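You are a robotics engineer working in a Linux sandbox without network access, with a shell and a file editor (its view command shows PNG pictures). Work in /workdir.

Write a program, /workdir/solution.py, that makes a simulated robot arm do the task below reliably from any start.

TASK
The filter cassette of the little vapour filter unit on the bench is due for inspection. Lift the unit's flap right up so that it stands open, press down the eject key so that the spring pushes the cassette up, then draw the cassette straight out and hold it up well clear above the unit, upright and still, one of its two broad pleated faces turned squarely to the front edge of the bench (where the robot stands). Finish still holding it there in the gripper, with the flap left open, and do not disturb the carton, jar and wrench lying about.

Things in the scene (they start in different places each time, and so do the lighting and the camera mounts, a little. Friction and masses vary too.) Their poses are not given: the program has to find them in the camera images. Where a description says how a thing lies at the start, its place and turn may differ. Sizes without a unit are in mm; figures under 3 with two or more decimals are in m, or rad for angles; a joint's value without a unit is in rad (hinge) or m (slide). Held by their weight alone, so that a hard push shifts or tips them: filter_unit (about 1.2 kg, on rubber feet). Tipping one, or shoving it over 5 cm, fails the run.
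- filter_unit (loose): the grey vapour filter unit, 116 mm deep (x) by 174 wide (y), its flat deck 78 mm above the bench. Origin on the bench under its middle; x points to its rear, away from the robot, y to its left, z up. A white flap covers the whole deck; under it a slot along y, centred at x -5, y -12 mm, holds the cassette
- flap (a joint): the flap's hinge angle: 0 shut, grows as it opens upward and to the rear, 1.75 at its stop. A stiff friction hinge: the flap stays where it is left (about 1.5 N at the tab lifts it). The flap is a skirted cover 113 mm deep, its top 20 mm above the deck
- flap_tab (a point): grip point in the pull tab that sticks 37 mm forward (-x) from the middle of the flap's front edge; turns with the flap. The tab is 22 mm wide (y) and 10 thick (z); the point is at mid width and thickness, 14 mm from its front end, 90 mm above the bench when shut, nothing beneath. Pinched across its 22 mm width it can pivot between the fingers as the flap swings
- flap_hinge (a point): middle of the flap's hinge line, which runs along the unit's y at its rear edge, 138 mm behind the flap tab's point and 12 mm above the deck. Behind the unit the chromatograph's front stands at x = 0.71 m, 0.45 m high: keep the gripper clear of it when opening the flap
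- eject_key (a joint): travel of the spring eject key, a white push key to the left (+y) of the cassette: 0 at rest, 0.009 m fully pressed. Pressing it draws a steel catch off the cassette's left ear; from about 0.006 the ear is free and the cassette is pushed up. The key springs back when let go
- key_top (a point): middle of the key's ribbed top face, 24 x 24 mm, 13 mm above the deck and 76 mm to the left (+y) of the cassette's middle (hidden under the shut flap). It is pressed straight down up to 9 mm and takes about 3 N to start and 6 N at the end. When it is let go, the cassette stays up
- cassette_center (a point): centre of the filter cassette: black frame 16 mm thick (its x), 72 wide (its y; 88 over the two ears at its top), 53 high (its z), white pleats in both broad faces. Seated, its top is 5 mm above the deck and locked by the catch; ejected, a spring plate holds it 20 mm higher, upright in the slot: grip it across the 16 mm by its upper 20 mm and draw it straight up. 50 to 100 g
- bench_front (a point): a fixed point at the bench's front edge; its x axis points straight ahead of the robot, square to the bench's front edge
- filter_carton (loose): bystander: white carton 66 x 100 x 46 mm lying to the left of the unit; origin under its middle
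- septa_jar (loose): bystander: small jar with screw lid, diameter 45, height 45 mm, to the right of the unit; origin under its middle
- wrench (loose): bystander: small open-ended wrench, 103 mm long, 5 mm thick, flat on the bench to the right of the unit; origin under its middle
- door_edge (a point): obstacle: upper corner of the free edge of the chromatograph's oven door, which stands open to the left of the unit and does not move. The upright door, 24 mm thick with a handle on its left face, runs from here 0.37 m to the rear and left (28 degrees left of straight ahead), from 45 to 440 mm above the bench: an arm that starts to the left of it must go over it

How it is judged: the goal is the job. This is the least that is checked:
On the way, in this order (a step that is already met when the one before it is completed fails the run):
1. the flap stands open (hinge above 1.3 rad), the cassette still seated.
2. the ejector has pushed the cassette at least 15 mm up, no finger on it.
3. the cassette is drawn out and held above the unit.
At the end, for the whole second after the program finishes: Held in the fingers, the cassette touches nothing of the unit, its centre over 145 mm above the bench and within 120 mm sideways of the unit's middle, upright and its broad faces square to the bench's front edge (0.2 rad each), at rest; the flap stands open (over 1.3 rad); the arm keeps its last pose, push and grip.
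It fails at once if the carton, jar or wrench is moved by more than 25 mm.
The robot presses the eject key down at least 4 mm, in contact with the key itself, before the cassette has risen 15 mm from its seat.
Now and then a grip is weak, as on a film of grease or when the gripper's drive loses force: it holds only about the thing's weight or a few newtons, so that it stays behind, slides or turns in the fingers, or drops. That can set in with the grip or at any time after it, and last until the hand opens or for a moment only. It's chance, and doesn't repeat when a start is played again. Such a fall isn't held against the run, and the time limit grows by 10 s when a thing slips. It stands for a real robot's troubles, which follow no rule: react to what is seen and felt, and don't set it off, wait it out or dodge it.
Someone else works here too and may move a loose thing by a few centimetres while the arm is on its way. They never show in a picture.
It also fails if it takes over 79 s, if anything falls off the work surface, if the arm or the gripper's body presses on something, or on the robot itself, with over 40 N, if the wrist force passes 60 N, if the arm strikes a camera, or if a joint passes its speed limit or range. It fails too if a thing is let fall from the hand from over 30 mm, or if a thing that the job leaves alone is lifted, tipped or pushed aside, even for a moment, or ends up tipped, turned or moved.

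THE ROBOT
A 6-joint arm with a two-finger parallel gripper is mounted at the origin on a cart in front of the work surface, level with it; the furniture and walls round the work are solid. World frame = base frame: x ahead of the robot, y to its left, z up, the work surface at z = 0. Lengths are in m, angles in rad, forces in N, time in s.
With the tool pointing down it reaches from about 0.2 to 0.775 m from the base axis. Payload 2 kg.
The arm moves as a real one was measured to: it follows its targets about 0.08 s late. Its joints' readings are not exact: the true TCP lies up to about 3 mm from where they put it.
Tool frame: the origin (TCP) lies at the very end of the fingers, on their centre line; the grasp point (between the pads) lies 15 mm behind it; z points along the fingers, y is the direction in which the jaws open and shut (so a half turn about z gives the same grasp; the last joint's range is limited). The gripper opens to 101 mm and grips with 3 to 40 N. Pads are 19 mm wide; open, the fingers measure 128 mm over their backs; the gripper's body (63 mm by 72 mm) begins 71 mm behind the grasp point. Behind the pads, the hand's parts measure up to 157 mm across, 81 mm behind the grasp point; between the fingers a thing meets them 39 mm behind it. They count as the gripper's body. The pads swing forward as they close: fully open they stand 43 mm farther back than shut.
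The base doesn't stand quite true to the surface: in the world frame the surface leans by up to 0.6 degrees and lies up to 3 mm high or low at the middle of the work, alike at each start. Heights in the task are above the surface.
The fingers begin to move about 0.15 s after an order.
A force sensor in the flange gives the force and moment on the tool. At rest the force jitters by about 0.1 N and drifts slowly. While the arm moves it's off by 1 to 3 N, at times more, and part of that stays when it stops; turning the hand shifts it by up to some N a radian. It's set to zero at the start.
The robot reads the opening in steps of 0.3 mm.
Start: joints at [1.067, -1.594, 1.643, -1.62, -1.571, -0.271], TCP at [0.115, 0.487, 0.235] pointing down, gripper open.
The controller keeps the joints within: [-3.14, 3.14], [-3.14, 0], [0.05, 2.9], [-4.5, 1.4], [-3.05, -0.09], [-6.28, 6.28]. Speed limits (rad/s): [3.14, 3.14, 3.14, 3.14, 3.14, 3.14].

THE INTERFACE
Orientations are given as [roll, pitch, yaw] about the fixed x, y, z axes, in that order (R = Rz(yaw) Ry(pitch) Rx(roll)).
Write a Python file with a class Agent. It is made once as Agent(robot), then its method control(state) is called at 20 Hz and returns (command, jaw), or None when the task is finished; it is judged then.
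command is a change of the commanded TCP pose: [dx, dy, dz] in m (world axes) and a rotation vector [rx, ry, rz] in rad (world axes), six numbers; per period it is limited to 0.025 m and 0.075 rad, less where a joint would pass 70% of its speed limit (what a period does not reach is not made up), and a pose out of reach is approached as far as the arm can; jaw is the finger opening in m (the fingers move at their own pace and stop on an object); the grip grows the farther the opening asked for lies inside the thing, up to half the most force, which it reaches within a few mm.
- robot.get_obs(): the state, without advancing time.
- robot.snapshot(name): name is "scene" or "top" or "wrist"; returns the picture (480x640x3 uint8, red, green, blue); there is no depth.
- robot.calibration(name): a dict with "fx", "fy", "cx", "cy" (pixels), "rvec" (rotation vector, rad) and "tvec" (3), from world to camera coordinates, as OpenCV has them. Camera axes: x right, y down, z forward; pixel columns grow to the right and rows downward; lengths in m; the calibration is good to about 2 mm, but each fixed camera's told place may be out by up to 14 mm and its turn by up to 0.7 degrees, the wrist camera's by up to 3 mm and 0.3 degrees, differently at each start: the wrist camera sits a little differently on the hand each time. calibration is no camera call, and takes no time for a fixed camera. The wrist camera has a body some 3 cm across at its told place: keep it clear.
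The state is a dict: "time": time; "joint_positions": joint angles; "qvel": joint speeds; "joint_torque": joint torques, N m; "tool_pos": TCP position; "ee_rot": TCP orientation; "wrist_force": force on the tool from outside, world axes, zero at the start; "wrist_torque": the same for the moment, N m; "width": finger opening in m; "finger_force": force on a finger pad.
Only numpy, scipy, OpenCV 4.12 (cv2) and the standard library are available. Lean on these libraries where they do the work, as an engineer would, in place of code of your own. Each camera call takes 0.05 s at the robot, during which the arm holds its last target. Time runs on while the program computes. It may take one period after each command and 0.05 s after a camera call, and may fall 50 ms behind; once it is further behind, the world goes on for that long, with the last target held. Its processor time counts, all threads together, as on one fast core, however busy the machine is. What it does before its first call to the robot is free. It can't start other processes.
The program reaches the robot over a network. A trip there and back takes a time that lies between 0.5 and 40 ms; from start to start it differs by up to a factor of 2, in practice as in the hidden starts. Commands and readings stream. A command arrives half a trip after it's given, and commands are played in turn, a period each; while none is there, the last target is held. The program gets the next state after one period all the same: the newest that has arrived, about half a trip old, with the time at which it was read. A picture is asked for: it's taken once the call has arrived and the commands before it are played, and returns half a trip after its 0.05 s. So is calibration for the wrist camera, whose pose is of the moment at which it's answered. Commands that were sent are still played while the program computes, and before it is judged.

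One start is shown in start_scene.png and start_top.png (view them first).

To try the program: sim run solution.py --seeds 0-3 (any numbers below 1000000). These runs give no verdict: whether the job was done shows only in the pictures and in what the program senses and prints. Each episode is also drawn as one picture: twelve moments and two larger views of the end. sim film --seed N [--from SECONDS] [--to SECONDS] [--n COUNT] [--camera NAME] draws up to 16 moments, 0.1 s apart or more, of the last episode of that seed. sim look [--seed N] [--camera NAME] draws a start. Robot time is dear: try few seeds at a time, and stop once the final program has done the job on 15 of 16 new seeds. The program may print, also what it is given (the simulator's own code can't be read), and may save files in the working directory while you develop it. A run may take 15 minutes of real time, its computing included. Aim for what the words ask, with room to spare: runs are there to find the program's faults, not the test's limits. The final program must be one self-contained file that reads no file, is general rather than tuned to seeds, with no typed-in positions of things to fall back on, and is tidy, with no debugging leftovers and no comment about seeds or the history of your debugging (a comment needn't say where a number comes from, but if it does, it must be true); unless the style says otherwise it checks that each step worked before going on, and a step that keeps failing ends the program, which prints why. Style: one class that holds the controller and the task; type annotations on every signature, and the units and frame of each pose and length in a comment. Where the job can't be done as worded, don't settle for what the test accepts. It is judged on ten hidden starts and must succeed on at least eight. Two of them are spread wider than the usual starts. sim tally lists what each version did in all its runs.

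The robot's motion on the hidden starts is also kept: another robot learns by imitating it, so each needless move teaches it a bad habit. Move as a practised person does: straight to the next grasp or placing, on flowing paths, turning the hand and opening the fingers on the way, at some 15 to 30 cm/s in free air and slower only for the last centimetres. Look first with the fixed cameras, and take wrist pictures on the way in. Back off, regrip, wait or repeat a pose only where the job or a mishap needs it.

View /workdir/start_scene.png

View /workdir/start_top.png

```bash
cd /workdir; ls -la; sim --help; which sim; nproc; python3 -V
```

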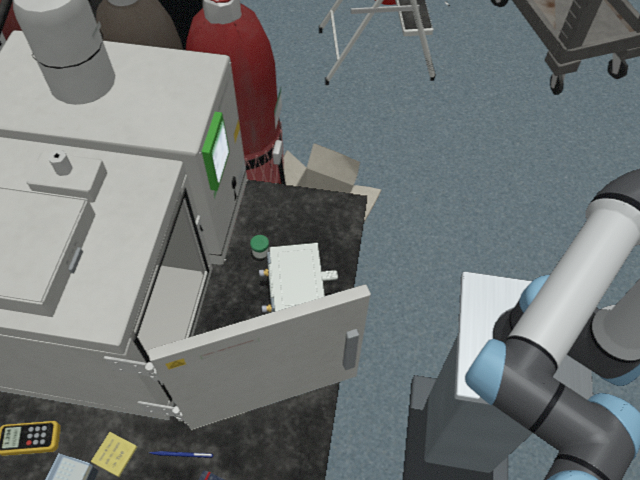

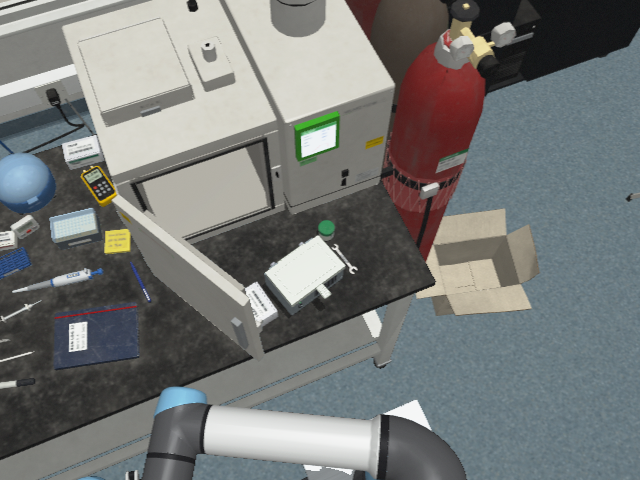

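```text
total 904
drwxr-xr-x  3 agent agent   4096 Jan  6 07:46 .
drwxr-xr-x 23 root  root    4096 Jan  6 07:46 ..
drwxr-xr-x  2 agent agent   4096 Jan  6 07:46 pics
-rw-r--r--  1 agent agent 476261 Jan  1  1970 start_scene.png
-rw-r--r--  1 agent agent 434110 Jan  1  1970 start_top.png
usage: sim [-h] {run,look,film,tally} ...

positional arguments:
  {run,look,film,tally}

options:
  -h, --help            show this help message and exit
/bin/sim
4
Python 3.13.15
```

```bash
cd /workdir; for c in run look film tally; do sim $c --help; done; ls pics; sim tally
```

```bash
cd /workdir; for s in 0 1 2 3 4 5; do sim look --seed $s; done; sim look --seed 0 --camera wrist; ls pics
```

```text
usage: sim run [-h] [--seeds SEEDS] [--film] program

positional arguments:
  program

options:
  -h, --help     show this help message and exit
  --seeds SEEDS
  --film
usage: sim look [-h] [--seed SEED] [--camera CAMERA]

options:
  -h, --help       show this help message and exit
  --seed SEED
  --camera CAMERA
usage: sim film [-h] [--seed SEED] [--from START] [--to STOP] [--n N]
                [--camera CAMERA]

options:
  -h, --help       show this help message and exit
  --seed SEED
  --from START
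  --to STOP
  --n N
  --camera CAMERA
usage: sim tally [-h] [program]

positional arguments:
  program

options:
  -h, --help  show this help message and exit
no runs yet
```

```text
picture: /workdir/pics/look_1.png
picture: /workdir/pics/look_2.png
picture: /workdir/pics/look_3.png
picture: /workdir/pics/look_4.png
picture: /workdir/pics/look_5.png
picture: /workdir/pics/look_6.png
picture: /workdir/pics/look_7.png
look_1.png
look_2.png
look_3.png
look_4.png
look_5.png
look_6.png
look_7.png
```

View /workdir/pics/look_1.png

View /workdir/pics/look_2.png

View /workdir/pics/look_7.png

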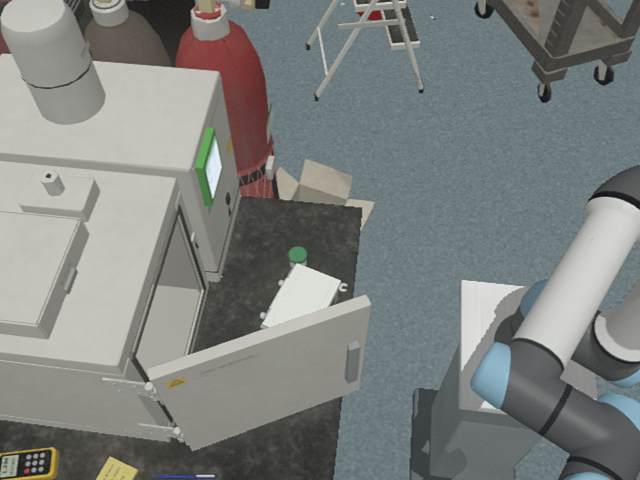

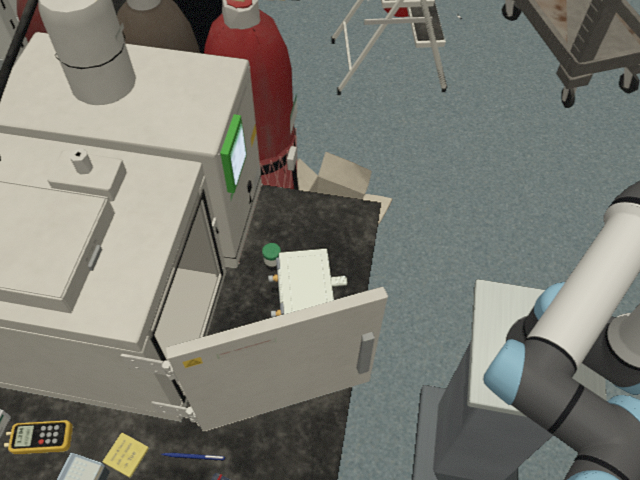

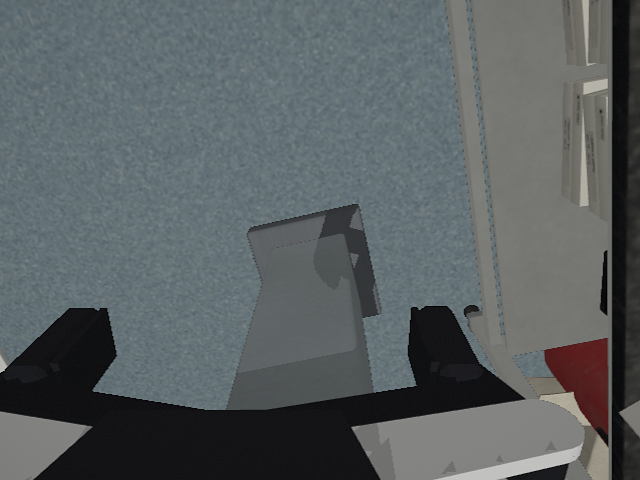

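```bash
cd /workdir; mkdir -p d; cat > probe.py <<'E'
import numpy as np, cv2, pickle, time, os
class Agent:
    def __init__(s, robot):
        s.r=robot
        o=robot.get_obs(); print(o)
        d={'obs':o}
        for n in ('scene','top','wrist'):
            d[n]=(robot.snapshot(n),robot.calibration(n)); print(n,d[n][1])
        k=len([f for f in os.listdir('/workdir/d') if f.startswith('start')])
        pickle.dump(d,open(f'/workdir/d/start{k}.pkl','wb'))
    def control(s,st): return None
E
sim run probe.py --seeds 0-1; for s in 2 3 4 5 6 7 8 9 10 11 12 13; do sim look --seed $s --camera top; done; ls d
```

```text
seed 0: ran (1.47 s)
  peaks (forces smoothed over 0.04 s; joint_speed as a share of its limit): {'wrist_N': 0.03, 'joint_speed': 0.0}
  printed:
    {'time': 0.0, 'joint_positions': array([ 1.066704, -1.5939  ,  1.6434  , -1.6203  , -1.5708  , -0.271308]), 'qvel': array([ 0.00050404, -0.00035782, -0.0014933 , -0.0009716 , -0.00083367,
           -0.00020602]), 'joint_torque': array([-8.00212808e-02, -2.12335312e+01, -2.25202619e+01, -2.45356529e+00,
           -5.75917954e-03,  1.71256496e-02]), 'tool_pos': array([0.11533759, 0.48650856, 0.23499387]), 'ee_rot': array([ 3.14158813e+00, -2.55445470e-06,  1.33801200e+00]), 'wrist_force': array([0., 0., 0.]), 'wrist_torque': array([-8.06386705e-05, -1.13461186e-03,  6.86338511e-04]), 'finger_force': 0.0, 'width': 0.10082}
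    scene {'fx': 638.9814493198398, 'fy': 638.9814493198398, 'cx': 310.96221940540573, 'cy': 237.63721963108364, 'rvec': array([ 0.18416249, -2.96680103,  0.88436242]), 'tvec': array([0.4832991 , 0.24393098, 1.48609921])}
    top {'fx': 643.8538908653102, 'fy': 643.8538908653102, 'cx': 320.8997658517761, 'cy': 241.4564841350729, 'rvec': array([ 1.5202047 , -2.42575623,  0.55703824]), 'tvec': array([0.1943093 , 0.56377923, 1.52292751])}
    wrist {'fx': 443.32637416442503, 'fy': 443.32637416442503, 'cx': 325.08312369435754, 'cy': 240.4362541744785, 'rvec': array([-2.74655658,  0.32199593,  0.06241945]), 'tvec': array([-0.02199716,  0.39003745,  0.5949001 ])}
seed 1: ran (1.47 s)
  peaks (forces smoothed over 0.04 s; joint_speed as a share of its limit): {'wrist_N': 0.03, 'joint_speed': 0.0}
  printed:
    {'time': 0.0, 'joint_positions': array([ 1.066704, -1.5939  ,  1.6434  , -1.6203  , -1.5708  , -0.271296]), 'qvel': array([-0.00055093,  0.00038587, -0.00126829, -0.00040017,  0.00210199,
            0.00112512]), 'joint_torque': array([ -0.07069775, -21.28991056, -22.49898239,  -2.44718026,
             0.04175148,   0.03996576]), 'tool_pos': array([0.11533759, 0.48650856, 0.23499387]), 'ee_rot': array([ 3.14158813e+00, -2.55450898e-06,  1.33800000e+00]), 'wrist_force': array([0., 0., 0.]), 'wrist_torque': array([0.0131508 , 0.00876669, 0.00495536]), 'finger_force': 0.0, 'width': 0.10082}
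    scene {'fx': 638.9814493198398, 'fy': 638.9814493198398, 'cx': 310.96221940540573, 'cy': 237.63721963108364, 'rvec': array([ 0.27883091, -2.94920192,  0.87240949]), 'tvec': array([0.53756005, 0.24797514, 1.47671505])}
    top {'fx': 643.8538908653102, 'fy': 643.8538908653102, 'cx': 320.8997658517761, 'cy': 241.4564841350729, 'rvec': array([ 1.45607177, -2.47510048,  0.53113031]), 'tvec': array([0.20332434, 0.51607041, 1.52631368])}
    wrist {'fx': 443.32637416442503, 'fy': 443.32637416442503, 'cx': 325.08312369435754, 'cy': 240.4362541744785, 'rvec': array([-2.74655658,  0.32199593,  0.06241945]), 'tvec': array([-0.02199798,  0.39003716,  0.5949009 ])}
2 run
picture: /workdir/pics/look_8.png
picture: /workdir/pics/look_9.png
picture: /workdir/pics/look_10.png
picture: /workdir/pics/look_11.png
picture: /workdir/pics/look_12.png
picture: /workdir/pics/look_13.png
picture: /workdir/pics/look_14.png
picture: /workdir/pics/look_15.png
picture: /workdir/pics/look_16.png
picture: /workdir/pics/look_17.png
picture: /workdir/pics/look_18.png
picture: /workdir/pics/look_19.png
start0.pkl
start1.pkl
```

```bash
cd /workdir; cat > t.py <<'E'
import cv2,numpy as np,pickle
ims=[cv2.resize(cv2.imread(f'pics/look_{i}.png')[170:370,190:410],None,fx=2,fy=2,interpolation=cv2.INTER_CUBIC) for i in range(8,20)]
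cv2.imwrite('pics/m.png',np.vstack([np.hstack(ims[i*4:i*4+4]) for i in range(3)]))
from scipy.spatial.transform import Rotation as R
np.set_printoptions(precision=4,suppress=True)
for k in (0,1):
  d=pickle.load(open(f'd/start{k}.pkl','rb'))
  for n in('scene','top','wrist'):
    c=d[n][1];Rc=R.from_rotvec(c['rvec']).as_matrix();C=-Rc.T@c['tvec'];print(n,C,Rc[2])
  Rt=R.from_euler('xyz',d['obs']['ee_rot']).as_matrix()
  print(Rt,'\ncam in tool',Rt.T@(C-d['obs']['tool_pos']),'\n',Rt.T@Rc.T)
E
python3 t.py
```

View /workdir/pics/m.png

```text
scene [0.3968 0.6648 1.3792] [ 0.0724 -0.543  -0.8366]
top [-0.0384  0.2545  1.6151] [ 0.3823 -0.1973 -0.9027]
wrist [0.1563 0.5612 0.4088] [-0.0859 -0.3591 -0.9293]
[[ 0.2307  0.973   0.    ]
 [ 0.973  -0.2307  0.    ]
 [ 0.      0.     -1.    ]] 
cam in tool [ 0.0821  0.0227 -0.1738] 
 [[-0.0007 -0.9293 -0.3692]
 [ 1.     -0.0005 -0.0008]
 [ 0.0006 -0.3692  0.9293]]
scene [0.4164 0.6855 1.374 ] [ 0.102  -0.5344 -0.8391]
top [-0.0486  0.2468  1.6044] [ 0.3651 -0.1951 -0.9103]
wrist [0.1563 0.5612 0.4088] [-0.0859 -0.3591 -0.9293]
[[ 0.2307  0.973   0.    ]
 [ 0.973  -0.2307  0.    ]
 [ 0.      0.     -1.    ]] 
cam in tool [ 0.0821  0.0227 -0.1738] 
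 [[-0.0007 -0.9293 -0.3692]
 [ 1.     -0.0005 -0.0008]
 [ 0.0006 -0.3692  0.9293]]
```

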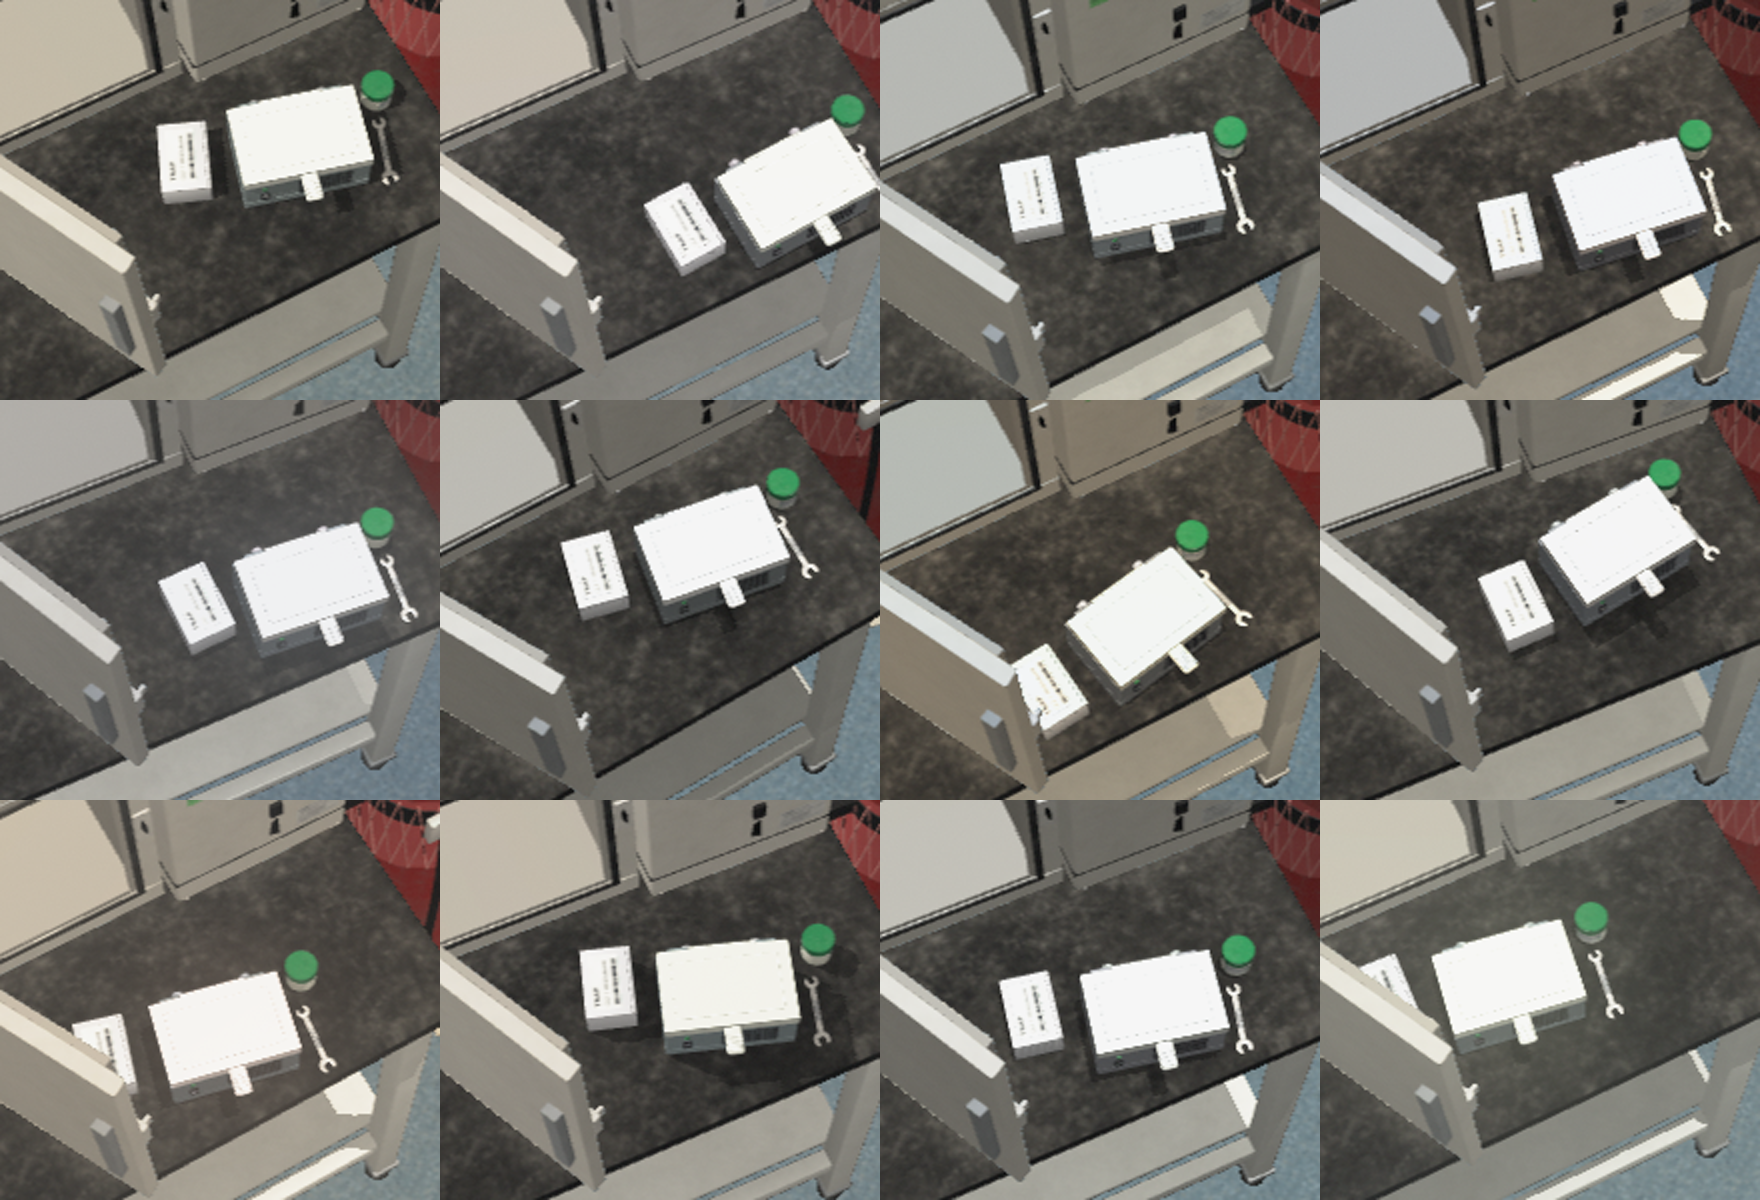

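```bash
cd /workdir; cat > t.py <<'E'
import cv2,numpy as np,pickle
from scipy.spatial.transform import Rotation as R
def proj(c,P):
    P=np.array(P,float).reshape(-1,3);Q=P@R.from_rotvec(c['rvec']).as_matrix().T+c['tvec']
    return np.c_[c['fx']*Q[:,0]/Q[:,2]+c['cx'],c['fy']*Q[:,1]/Q[:,2]+c['cy']]
rows=[]
for k in (0,1):
  d=pickle.load(open(f'd/start{k}.pkl','rb'))
  row=[]
  for n,z in(('top',0),('top',0.098),('top',0.44),('scene',0.44)):
    im,c=d[n]
    xs=np.arange(0.85,0.2,-0.0015);ys=np.arange(0.45,-0.5,-0.0015)
    X,Y=np.meshgrid(xs,ys,indexing='ij')
    uv=proj(c,np.c_[X.ravel(),Y.ravel(),np.full(X.size,z)]).astype(np.float32).reshape(*X.shape,2)
    o=cv2.remap(im,uv[...,0],uv[...,1],cv2.INTER_LINEAR)[...,::-1].copy()
    for x in np.arange(.3,.85,.1):
        r=int((0.85-x)/.0015);cv2.line(o,(0,r),(640,r),(0,255,255),1);cv2.putText(o,f'{x:.1f}',(0,r),0,.4,(0,0,255))
    for y in np.arange(-.4,.45,.1):
        r=int((0.45-y)/.0015);cv2.line(o,(r,0),(r,640),(0,255,255),1);cv2.putText(o,f'{y:.1f}',(r,10),0,.4,(0,0,255))
    row.append(o)
  rows.append(np.vstack([np.hstack(row[:2]),np.hstack(row[2:])]))
cv2.imwrite('pics/m.png',np.vstack(rows))
E
python3 t.py
```

View /workdir/pics/m.png

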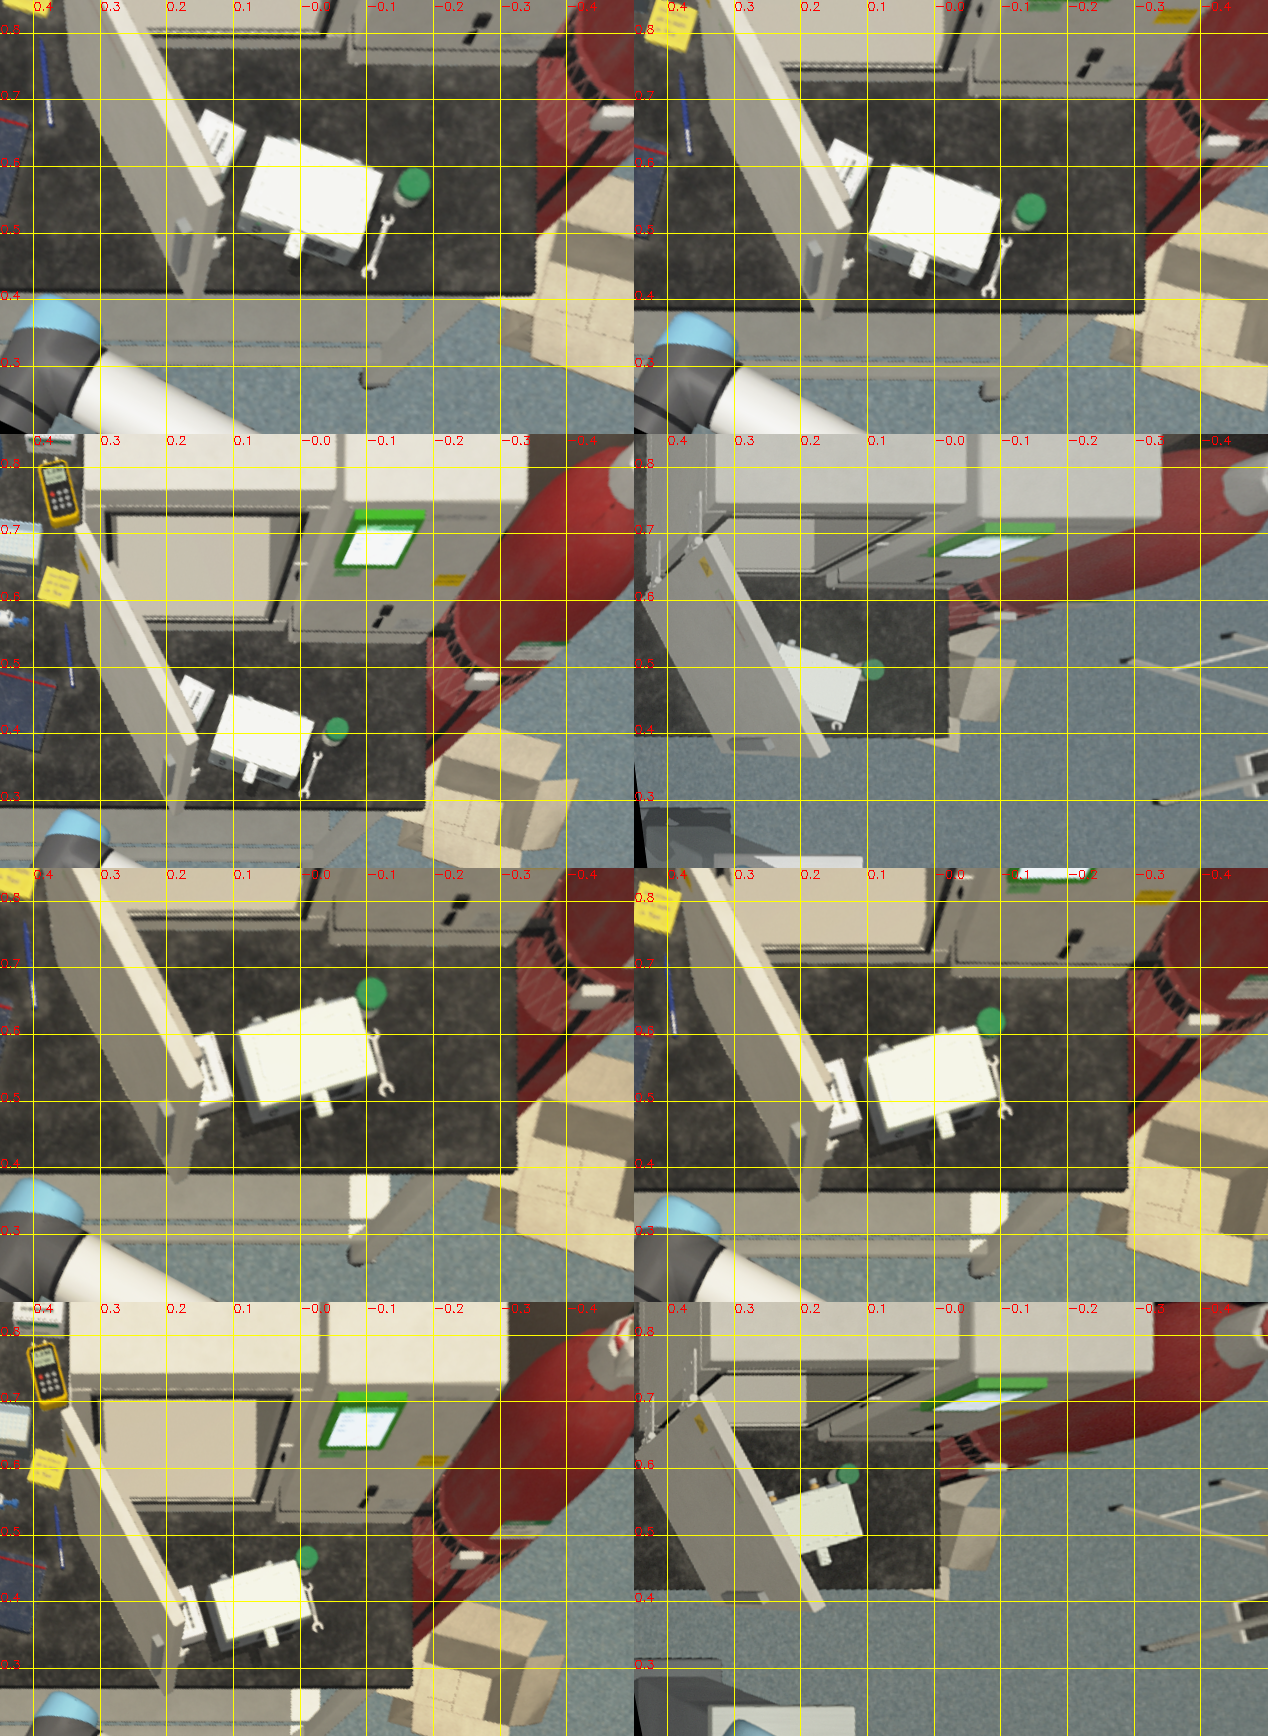

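```bash
cd /workdir; cat > probe.py <<'E'
import numpy as np, cv2, pickle, time, os
from scipy.spatial.transform import Rotation as R, Slerp
def rect(im,c,z,x0,y0,nx,ny,res):
    K=np.array([[c['fx'],0,c['cx']],[0,c['fy'],c['cy']],[0,0,1]]);Rc=R.from_rotvec(c['rvec']).as_matrix()
    H=K@np.c_[Rc[:,0]*res,Rc[:,1]*res,Rc@[x0,y0,z]+c['tvec']]
    return cv2.warpPerspective(im,H,(nx,ny),flags=cv2.INTER_LINEAR|cv2.WARP_INVERSE_MAP)
def tmpl(yaw,res):
    n=int(.125/res);g=np.arange(-n,n+1)*res;X,Y=np.meshgrid(g,g)
    u=X*np.cos(yaw)+Y*np.sin(yaw);v=-X*np.sin(yaw)+Y*np.cos(yaw)
    d=np.minimum(np.maximum(np.abs(u+.0015)-.0565,np.abs(v)-.087),np.maximum(np.abs(u+.07)-.025,np.abs(v)-.011))
    a=((d<0)&(d>-.012)).astype('f4');b=((d>0)&(d<.012)).astype('f4')
    return a/a.sum()-b/b.sum()
def find(im,c):
    res=.003;g=rect(im,c,.098,.2,-.45,210,280,res).min(2).astype('f4');best=(-1,)
    for y in np.radians(np.arange(-48,49,4)):
        t=tmpl(y,res);s=cv2.matchTemplate(g,t,cv2.TM_CCORR);_,m,_,l=cv2.minMaxLoc(s)
        if m>best[0]:best=(m,.2+(l[0]+len(t)//2)*res,-.45+(l[1]+len(t)//2)*res,y)
    return best
def ori(yaw,tilt): return R.from_euler('z',yaw)*R.from_euler('y',-tilt)*R.from_euler('xyz',[np.pi,0,np.pi])
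class Agent:
    def __init__(s, robot):
        s.r=robot;s.log={'st':[],'pic':[]};s.g=s.task();s.jaw=.101
    def control(s,st):
        s.st=st
        o=next(s.g,None)
        s.log['st'].append((st,s.p.copy(),s.R.as_rotvec(),s.jaw))
        if o is None:
            k=len([f for f in os.listdir('/workdir/d') if f.startswith('fly')])
            pickle.dump(s.log,open(f'/workdir/d/fly{k}.pkl','wb'))
        return o
    def pic(s,n='wrist'):
        t0=s.r.get_obs();im=s.r.snapshot(n);t1=s.r.get_obs();c=s.r.calibration(n);t2=s.r.get_obs()
        s.log['pic'].append((n,im,c,s.st,t0,t1,t2));print(n,[round(o['time'],4) for o in(s.st,t0,t1,t2)]);return im,c
    def go(s,p,Rn):
        c=np.r_[p-s.p,(Rn*s.R.inv()).as_rotvec()];s.p=np.array(p);s.R=Rn;return c,s.jaw
    def move(s,pts,Rn,T,pics=()):
        from scipy.interpolate import BPoly
        b=BPoly(np.array([s.p]+pts)[:,None],[0,1]);sl=Slerp([0,1],R.concatenate([s.R,Rn]));n=int(T*20)
        for i in range(1,n+1):
            u=i/n;u=u*u*(3-2*u)
            if i in pics:s.pic()
            yield s.go(b(u),sl(u))
    def wait(s,n):
        for i in range(n):yield s.go(s.p,s.R)
    def task(s):
        s.p=s.st['tool_pos'].copy();s.R=R.from_euler('xyz',s.st['ee_rot'])
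        im,c=s.pic('top');sc,x,y,yaw=find(im,c);print(sc,x,y,yaw)
        tab=np.array([x-.081*np.cos(yaw),y-.081*np.sin(yaw),.09])
        top=np.r_[tab[:2],.5]
        yield from s.move([s.p+[0,0,.3],top+[-.1,.15,.03],top],ori(yaw,.25),3.5)
        s.jaw=.05
        yield from s.move([tab+[0,0,.16]],s.R,1.5,(12,20))
        yield from s.wait(6);s.pic()
        yield from s.move([tab+[0,0,.05]],s.R,1,(10,))
        yield from s.wait(6);s.pic();s.pic('top');s.pic('scene')
        for j in(.036,.022,0):
            s.jaw=j;yield from s.wait(12);s.pic()
        s.pic('top');s.pic('scene')
E
sim run probe.py --seeds 0; ls pics d
```

```text
seed 0: ran (10.62 s, 0.11 s of it while the program computed)
  peaks (forces smoothed over 0.04 s; joint_speed as a share of its limit): {'wrist_N': 2.53, 'joint_speed': 0.46}
  printed:
    top [0.0, 0.0, 0.0583, 0.0583]
    141.86880493164062 0.527 -0.0030000000000000027 -0.3490658503988659
    wrist [4.2167, 4.2167, 4.275, 4.2833]
    wrist [4.6833, 4.6833, 4.7417, 4.75]
    wrist [5.6, 5.6, 5.6667, 5.6667]
    wrist [6.1167, 6.1167, 6.175, 6.1833]
    wrist [7.0333, 7.0333, 7.0917, 7.1]
    top [7.0333, 7.1, 7.15, 7.15]
    scene [7.0333, 7.15, 7.2083, 7.2083]
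    wrist [7.8083, 7.8083, 7.875, 7.875]
    wrist [8.475, 8.475, 8.5333, 8.5417]
    wrist [9.1417, 9.1417, 9.2, 9.2083]
    top [9.1417, 9.2083, 9.2583, 9.2583]
    scene [9.1417, 9.2583, 9.3167, 9.3167]
seed 0 drawn, picture: /workdir/pics/film_3_0.png
1 run
d:
fly0.pkl
start0.pkl
start1.pkl

pics:
film_3_0.png
look_1.png
look_10.png
look_11.png
look_12.png
look_13.png
look_14.png
look_15.png
look_16.png
look_17.png
look_18.png
look_19.png
look_2.png
look_3.png
look_4.png
look_5.png
look_6.png
look_7.png
look_8.png
look_9.png
m.png
```

```bash
cd /workdir; cat > t.py <<'E'
import cv2,numpy as np,pickle
L=pickle.load(open('d/fly0.pkl','rb'))
ims=[p[1][...,::-1] for p in L['pic'] if p[0]=='wrist']+[L['pic'][-1][1][...,::-1]]
cv2.imwrite('pics/m.png',np.vstack([np.hstack(ims[i*3:i*3+3]) for i in range(3)]))
np.set_printoptions(precision=4,suppress=True,linewidth=200)
for st,p,r,j in L['st'][::3]: print(round(st['time'],3),st['tool_pos'],(p-st['tool_pos'])*1000,st['wrist_force'].round(1),st['width'],j,round(st['finger_force'],1))
E
python3 t.py
```

View /workdir/pics/m.png

View /workdir/pics/film_3_0.png

```text
0.0 [0.1153 0.4865 0.235 ] [ 0.0003 -0.0003  0.5454] [0. 0. 0.] 0.10082 0.101 0.0
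0.317 [0.1153 0.4864 0.2362] [0.1113 0.0033 7.1526] [-0.4 -0.3 -0.3] 0.10082 0.101 0.0
0.467 [0.1154 0.4863 0.245 ] [ 0.4843 -0.4909 14.4677] [-0.7  0.2 -1.4] 0.10082 0.101 0.0
0.617 [0.116  0.4855 0.2619] [ 1.4258 -1.8202 20.2318] [-1.   0.4 -1.2] 0.10082 0.101 0.0
0.767 [0.1178 0.4833 0.285 ] [ 3.0513 -4.0841 24.2699] [-2.3  0.2  0.5] 0.10082 0.101 0.0
0.917 [0.1215 0.4784 0.3125] [ 5.4129 -7.2745 26.5419] [-1.3  0.  -1.9] 0.10082 0.101 0.0
1.067 [0.128  0.4699 0.3424] [  8.3111 -11.2175  27.157 ] [-1.8  1.7 -0.7] 0.10082 0.101 0.0
1.217 [0.1378 0.4569 0.3729] [ 11.5683 -15.6433  26.312 ] [-1.   1.  -1.6] 0.10082 0.101 0.0
1.367 [0.1513 0.439  0.4023] [ 14.9278 -20.2348  24.2841] [-2.9  2.7 -1.5] 0.10082 0.101 0.0
1.517 [0.1686 0.4159 0.4293] [ 18.1178 -24.6344  21.3701] [-2.7  1.6 -0.7] 0.10082 0.101 0.0
1.667 [0.1895 0.3879 0.4529] [ 20.8795 -28.5023  17.8968] [-3.1  0.  -0.6] 0.10082 0.101 0.0
1.817 [0.2135 0.3557 0.4727] [ 23.0183 -31.5565  14.177 ] [-4.2  0.6 -1.6] 0.10082 0.101 0.0
1.967 [0.2398 0.3202 0.4882] [ 24.3724 -33.5747  10.485 ] [-3.4 -0.9 -1. ] 0.10082 0.101 0.0
2.117 [0.2676 0.2826 0.4997] [ 24.8559 -34.4409   7.0567] [-5.8 -0.9  0.1] 0.10082 0.101 0.0
2.267 [0.2958 0.2441 0.5073] [ 24.4818 -34.1066   4.0888] [-5.6 -0.3 -0.1] 0.10082 0.101 0.0
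2.417 [0.3234 0.2062 0.5117] [ 23.2762 -32.6441   1.6414] [-5.2 -1.1 -1.1] 0.10082 0.101 0.0
2.567 [0.3495 0.17   0.5133] [ 21.3534 -30.174   -0.1874] [-5.6 -2.2 -0.6] 0.10082 0.101 0.0
2.717 [0.3734 0.1366 0.5129] [ 18.8805 -26.9032  -1.4213] [-5.8 -0.5 -2.5] 0.10082 0.101 0.0
2.867 [0.3944 0.1069 0.5112] [ 16.0507 -23.0792  -2.1227] [-6.2 -3.5 -1. ] 0.10082 0.101 0.0
3.017 [0.4121 0.0815 0.5088] [ 13.0345 -18.9352  -2.3466] [-7.  -4.8 -0.4] 0.10082 0.101 0.0
3.167 [0.4265 0.0607 0.5061] [ 10.0073 -14.6858  -2.2006] [-6.9 -3.3 -2.2] 0.10082 0.101 0.0
3.317 [0.4374 0.0447 0.5036] [  7.0593 -10.457   -1.799 ] [-6.2 -4.7 -1.5] 0.10082 0.101 0.0
3.467 [0.445  0.0334 0.5016] [ 4.2235 -6.2881 -1.1258] [-7.2 -3.3 -1.4] 0.10082 0.101 0.0
3.617 [0.4495 0.0268 0.5003] [ 1.4059 -2.0758 -0.3459] [-7.  -4.4 -2.4] 0.10082 0.101 0.0
3.767 [0.4509 0.0247 0.4995] [ 0.0143 -0.0181 -6.4538] [-6.8 -3.9 -1.2] 0.10082 0.05 0.0
3.917 [0.451  0.0247 0.4911] [ -0.1359   0.0509 -17.0713] [-6.6 -3.6 -1.4] 0.09514 0.05 0.0
4.067 [0.451  0.0247 0.4711] [ -0.1515   0.0437 -25.0705] [-6.7 -4.4  0.4] 0.079804 0.05 0.0
4.217 [0.451  0.0247 0.4424] [ -0.1536   0.0389 -30.3966] [-6.1 -4.9 -0.1] 0.057368 0.05 0.0
4.433 [0.4512 0.0246 0.4079] [ -0.3044   0.0824 -32.9052] [-7.3 -3.7 -0.5] 0.049984 0.05 0.0
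4.583 [0.451  0.0247 0.371 ] [ -0.1521   0.0332 -32.9601] [-6.4 -4.3 -1.3] 0.049984 0.05 0.0
4.8 [0.4505 0.0248 0.3266] [  0.3508  -0.09   -22.6002] [-7.1 -4.1 -0.6] 0.049984 0.05 0.0
4.95 [0.451  0.0247 0.3009] [ -0.15     0.0327 -24.8573] [-6.2 -4.  -1.6] 0.049984 0.05 0.0
5.1 [0.4509 0.0247 0.2737] [  0.0308  -0.0082 -16.7047] [-7.8 -3.9 -2.5] 0.049984 0.05 0.0
5.25 [0.4508 0.0247 0.2559] [ 0.1192 -0.0282 -5.9379] [-6.9 -5.4 -1.8] 0.049984 0.05 0.0
5.4 [0.4508 0.0247 0.2501] [ 0.1003 -0.0186 -0.1061] [-6.9 -3.6 -1.8] 0.049984 0.05 0.0
5.55 [0.4509 0.0247 0.25  ] [0.0037 0.0033 0.0102] [-6.6 -4.2 -0.9] 0.049984 0.05 0.0
5.767 [0.4509 0.0247 0.2496] [-0.0547  0.0111 -6.2679] [-6.6 -4.  -0.7] 0.049984 0.05 0.0
5.917 [0.451  0.0247 0.2416] [ -0.1606   0.0351 -15.3615] [-6.2 -4.7 -0.3] 0.049984 0.05 0.0
6.067 [0.451  0.0247 0.2238] [ -0.1521   0.0332 -20.5349] [-6.5 -3.3 -0.4] 0.049984 0.05 0.0
6.283 [0.4512 0.0246 0.1994] [ -0.2667   0.0591 -20.6328] [-7.6 -4.1  0.3] 0.049984 0.05 0.0
6.433 [0.451  0.0247 0.1763] [ -0.0846   0.0126 -19.0802] [-7.1 -4.1 -1.8] 0.049984 0.05 0.0
6.583 [0.4508 0.0247 0.1554] [  0.0432  -0.011  -12.338 ] [-7.2 -4.3 -1.6] 0.049984 0.05 0.0
6.733 [0.4507 0.0247 0.1425] [ 0.1598 -0.0267 -2.4998] [-6.7 -4.4 -1.8] 0.049984 0.05 0.0
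6.883 [0.4508 0.0247 0.14  ] [ 0.0671 -0.0057  0.0368] [-7.  -3.8 -1.4] 0.049984 0.05 0.0
7.033 [0.4509 0.0247 0.14  ] [-0.0004  0.0042  0.0109] [-6.9 -4.1 -1.4] 0.049984 0.036 0.0
7.358 [0.4509 0.0247 0.14  ] [-0.0041 -0.0003 -0.0017] [-6.9 -3.9 -1.5] 0.049984 0.036 0.0
7.508 [0.4509 0.0247 0.14  ] [-0.0003 -0.0012  0.0057] [-7.1 -3.6 -1.5] 0.036068 0.036 0.0
7.658 [0.4509 0.0247 0.14  ] [-0.0009  0.0043  0.0005] [-6.9 -3.6 -1.4] 0.036068 0.036 0.0
7.808 [0.4509 0.0247 0.14  ] [-0.0003 -0.0012  0.0057] [-6.9 -3.9 -1.5] 0.036068 0.022 0.0
8.025 [0.4509 0.0247 0.14  ] [-0.0003 -0.0012  0.0057] [-6.9 -4.  -1.3] 0.036068 0.022 0.0
8.175 [0.4509 0.0247 0.14  ] [-0.0006 -0.0011  0.0005] [-6.7 -3.7 -1.3] 0.022152 0.022 0.0
8.325 [0.4509 0.0247 0.14  ] [-0.0044  0.0051 -0.0017] [-6.9 -4.1 -1.4] 0.021868000000000002 0.022 0.0
8.475 [0.4509 0.0247 0.14  ] [-0.0041 -0.0003 -0.0017] [-6.9 -3.8 -1.2] 0.021868000000000002 0 0.0
8.692 [0.4509 0.0247 0.14  ] [-0.0044  0.0051 -0.0017] [-7.  -3.7 -1.3] 0.021868000000000002 0 0.0
8.842 [0.4509 0.0247 0.14  ] [-0.0006 -0.0011  0.0005] [-6.8 -3.8 -1.3] 0.005396000000000001 0 0.0
8.992 [0.4509 0.0247 0.14  ] [-0.0015 -0.005   0.0006] [-6.9 -3.7 -1.2] -0.0 0 0.0
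9.142 [0.4509 0.0247 0.14  ] [-0.0006 -0.0011  0.0005] [-6.9 -3.6 -1.2] -0.0 0 0.0
```

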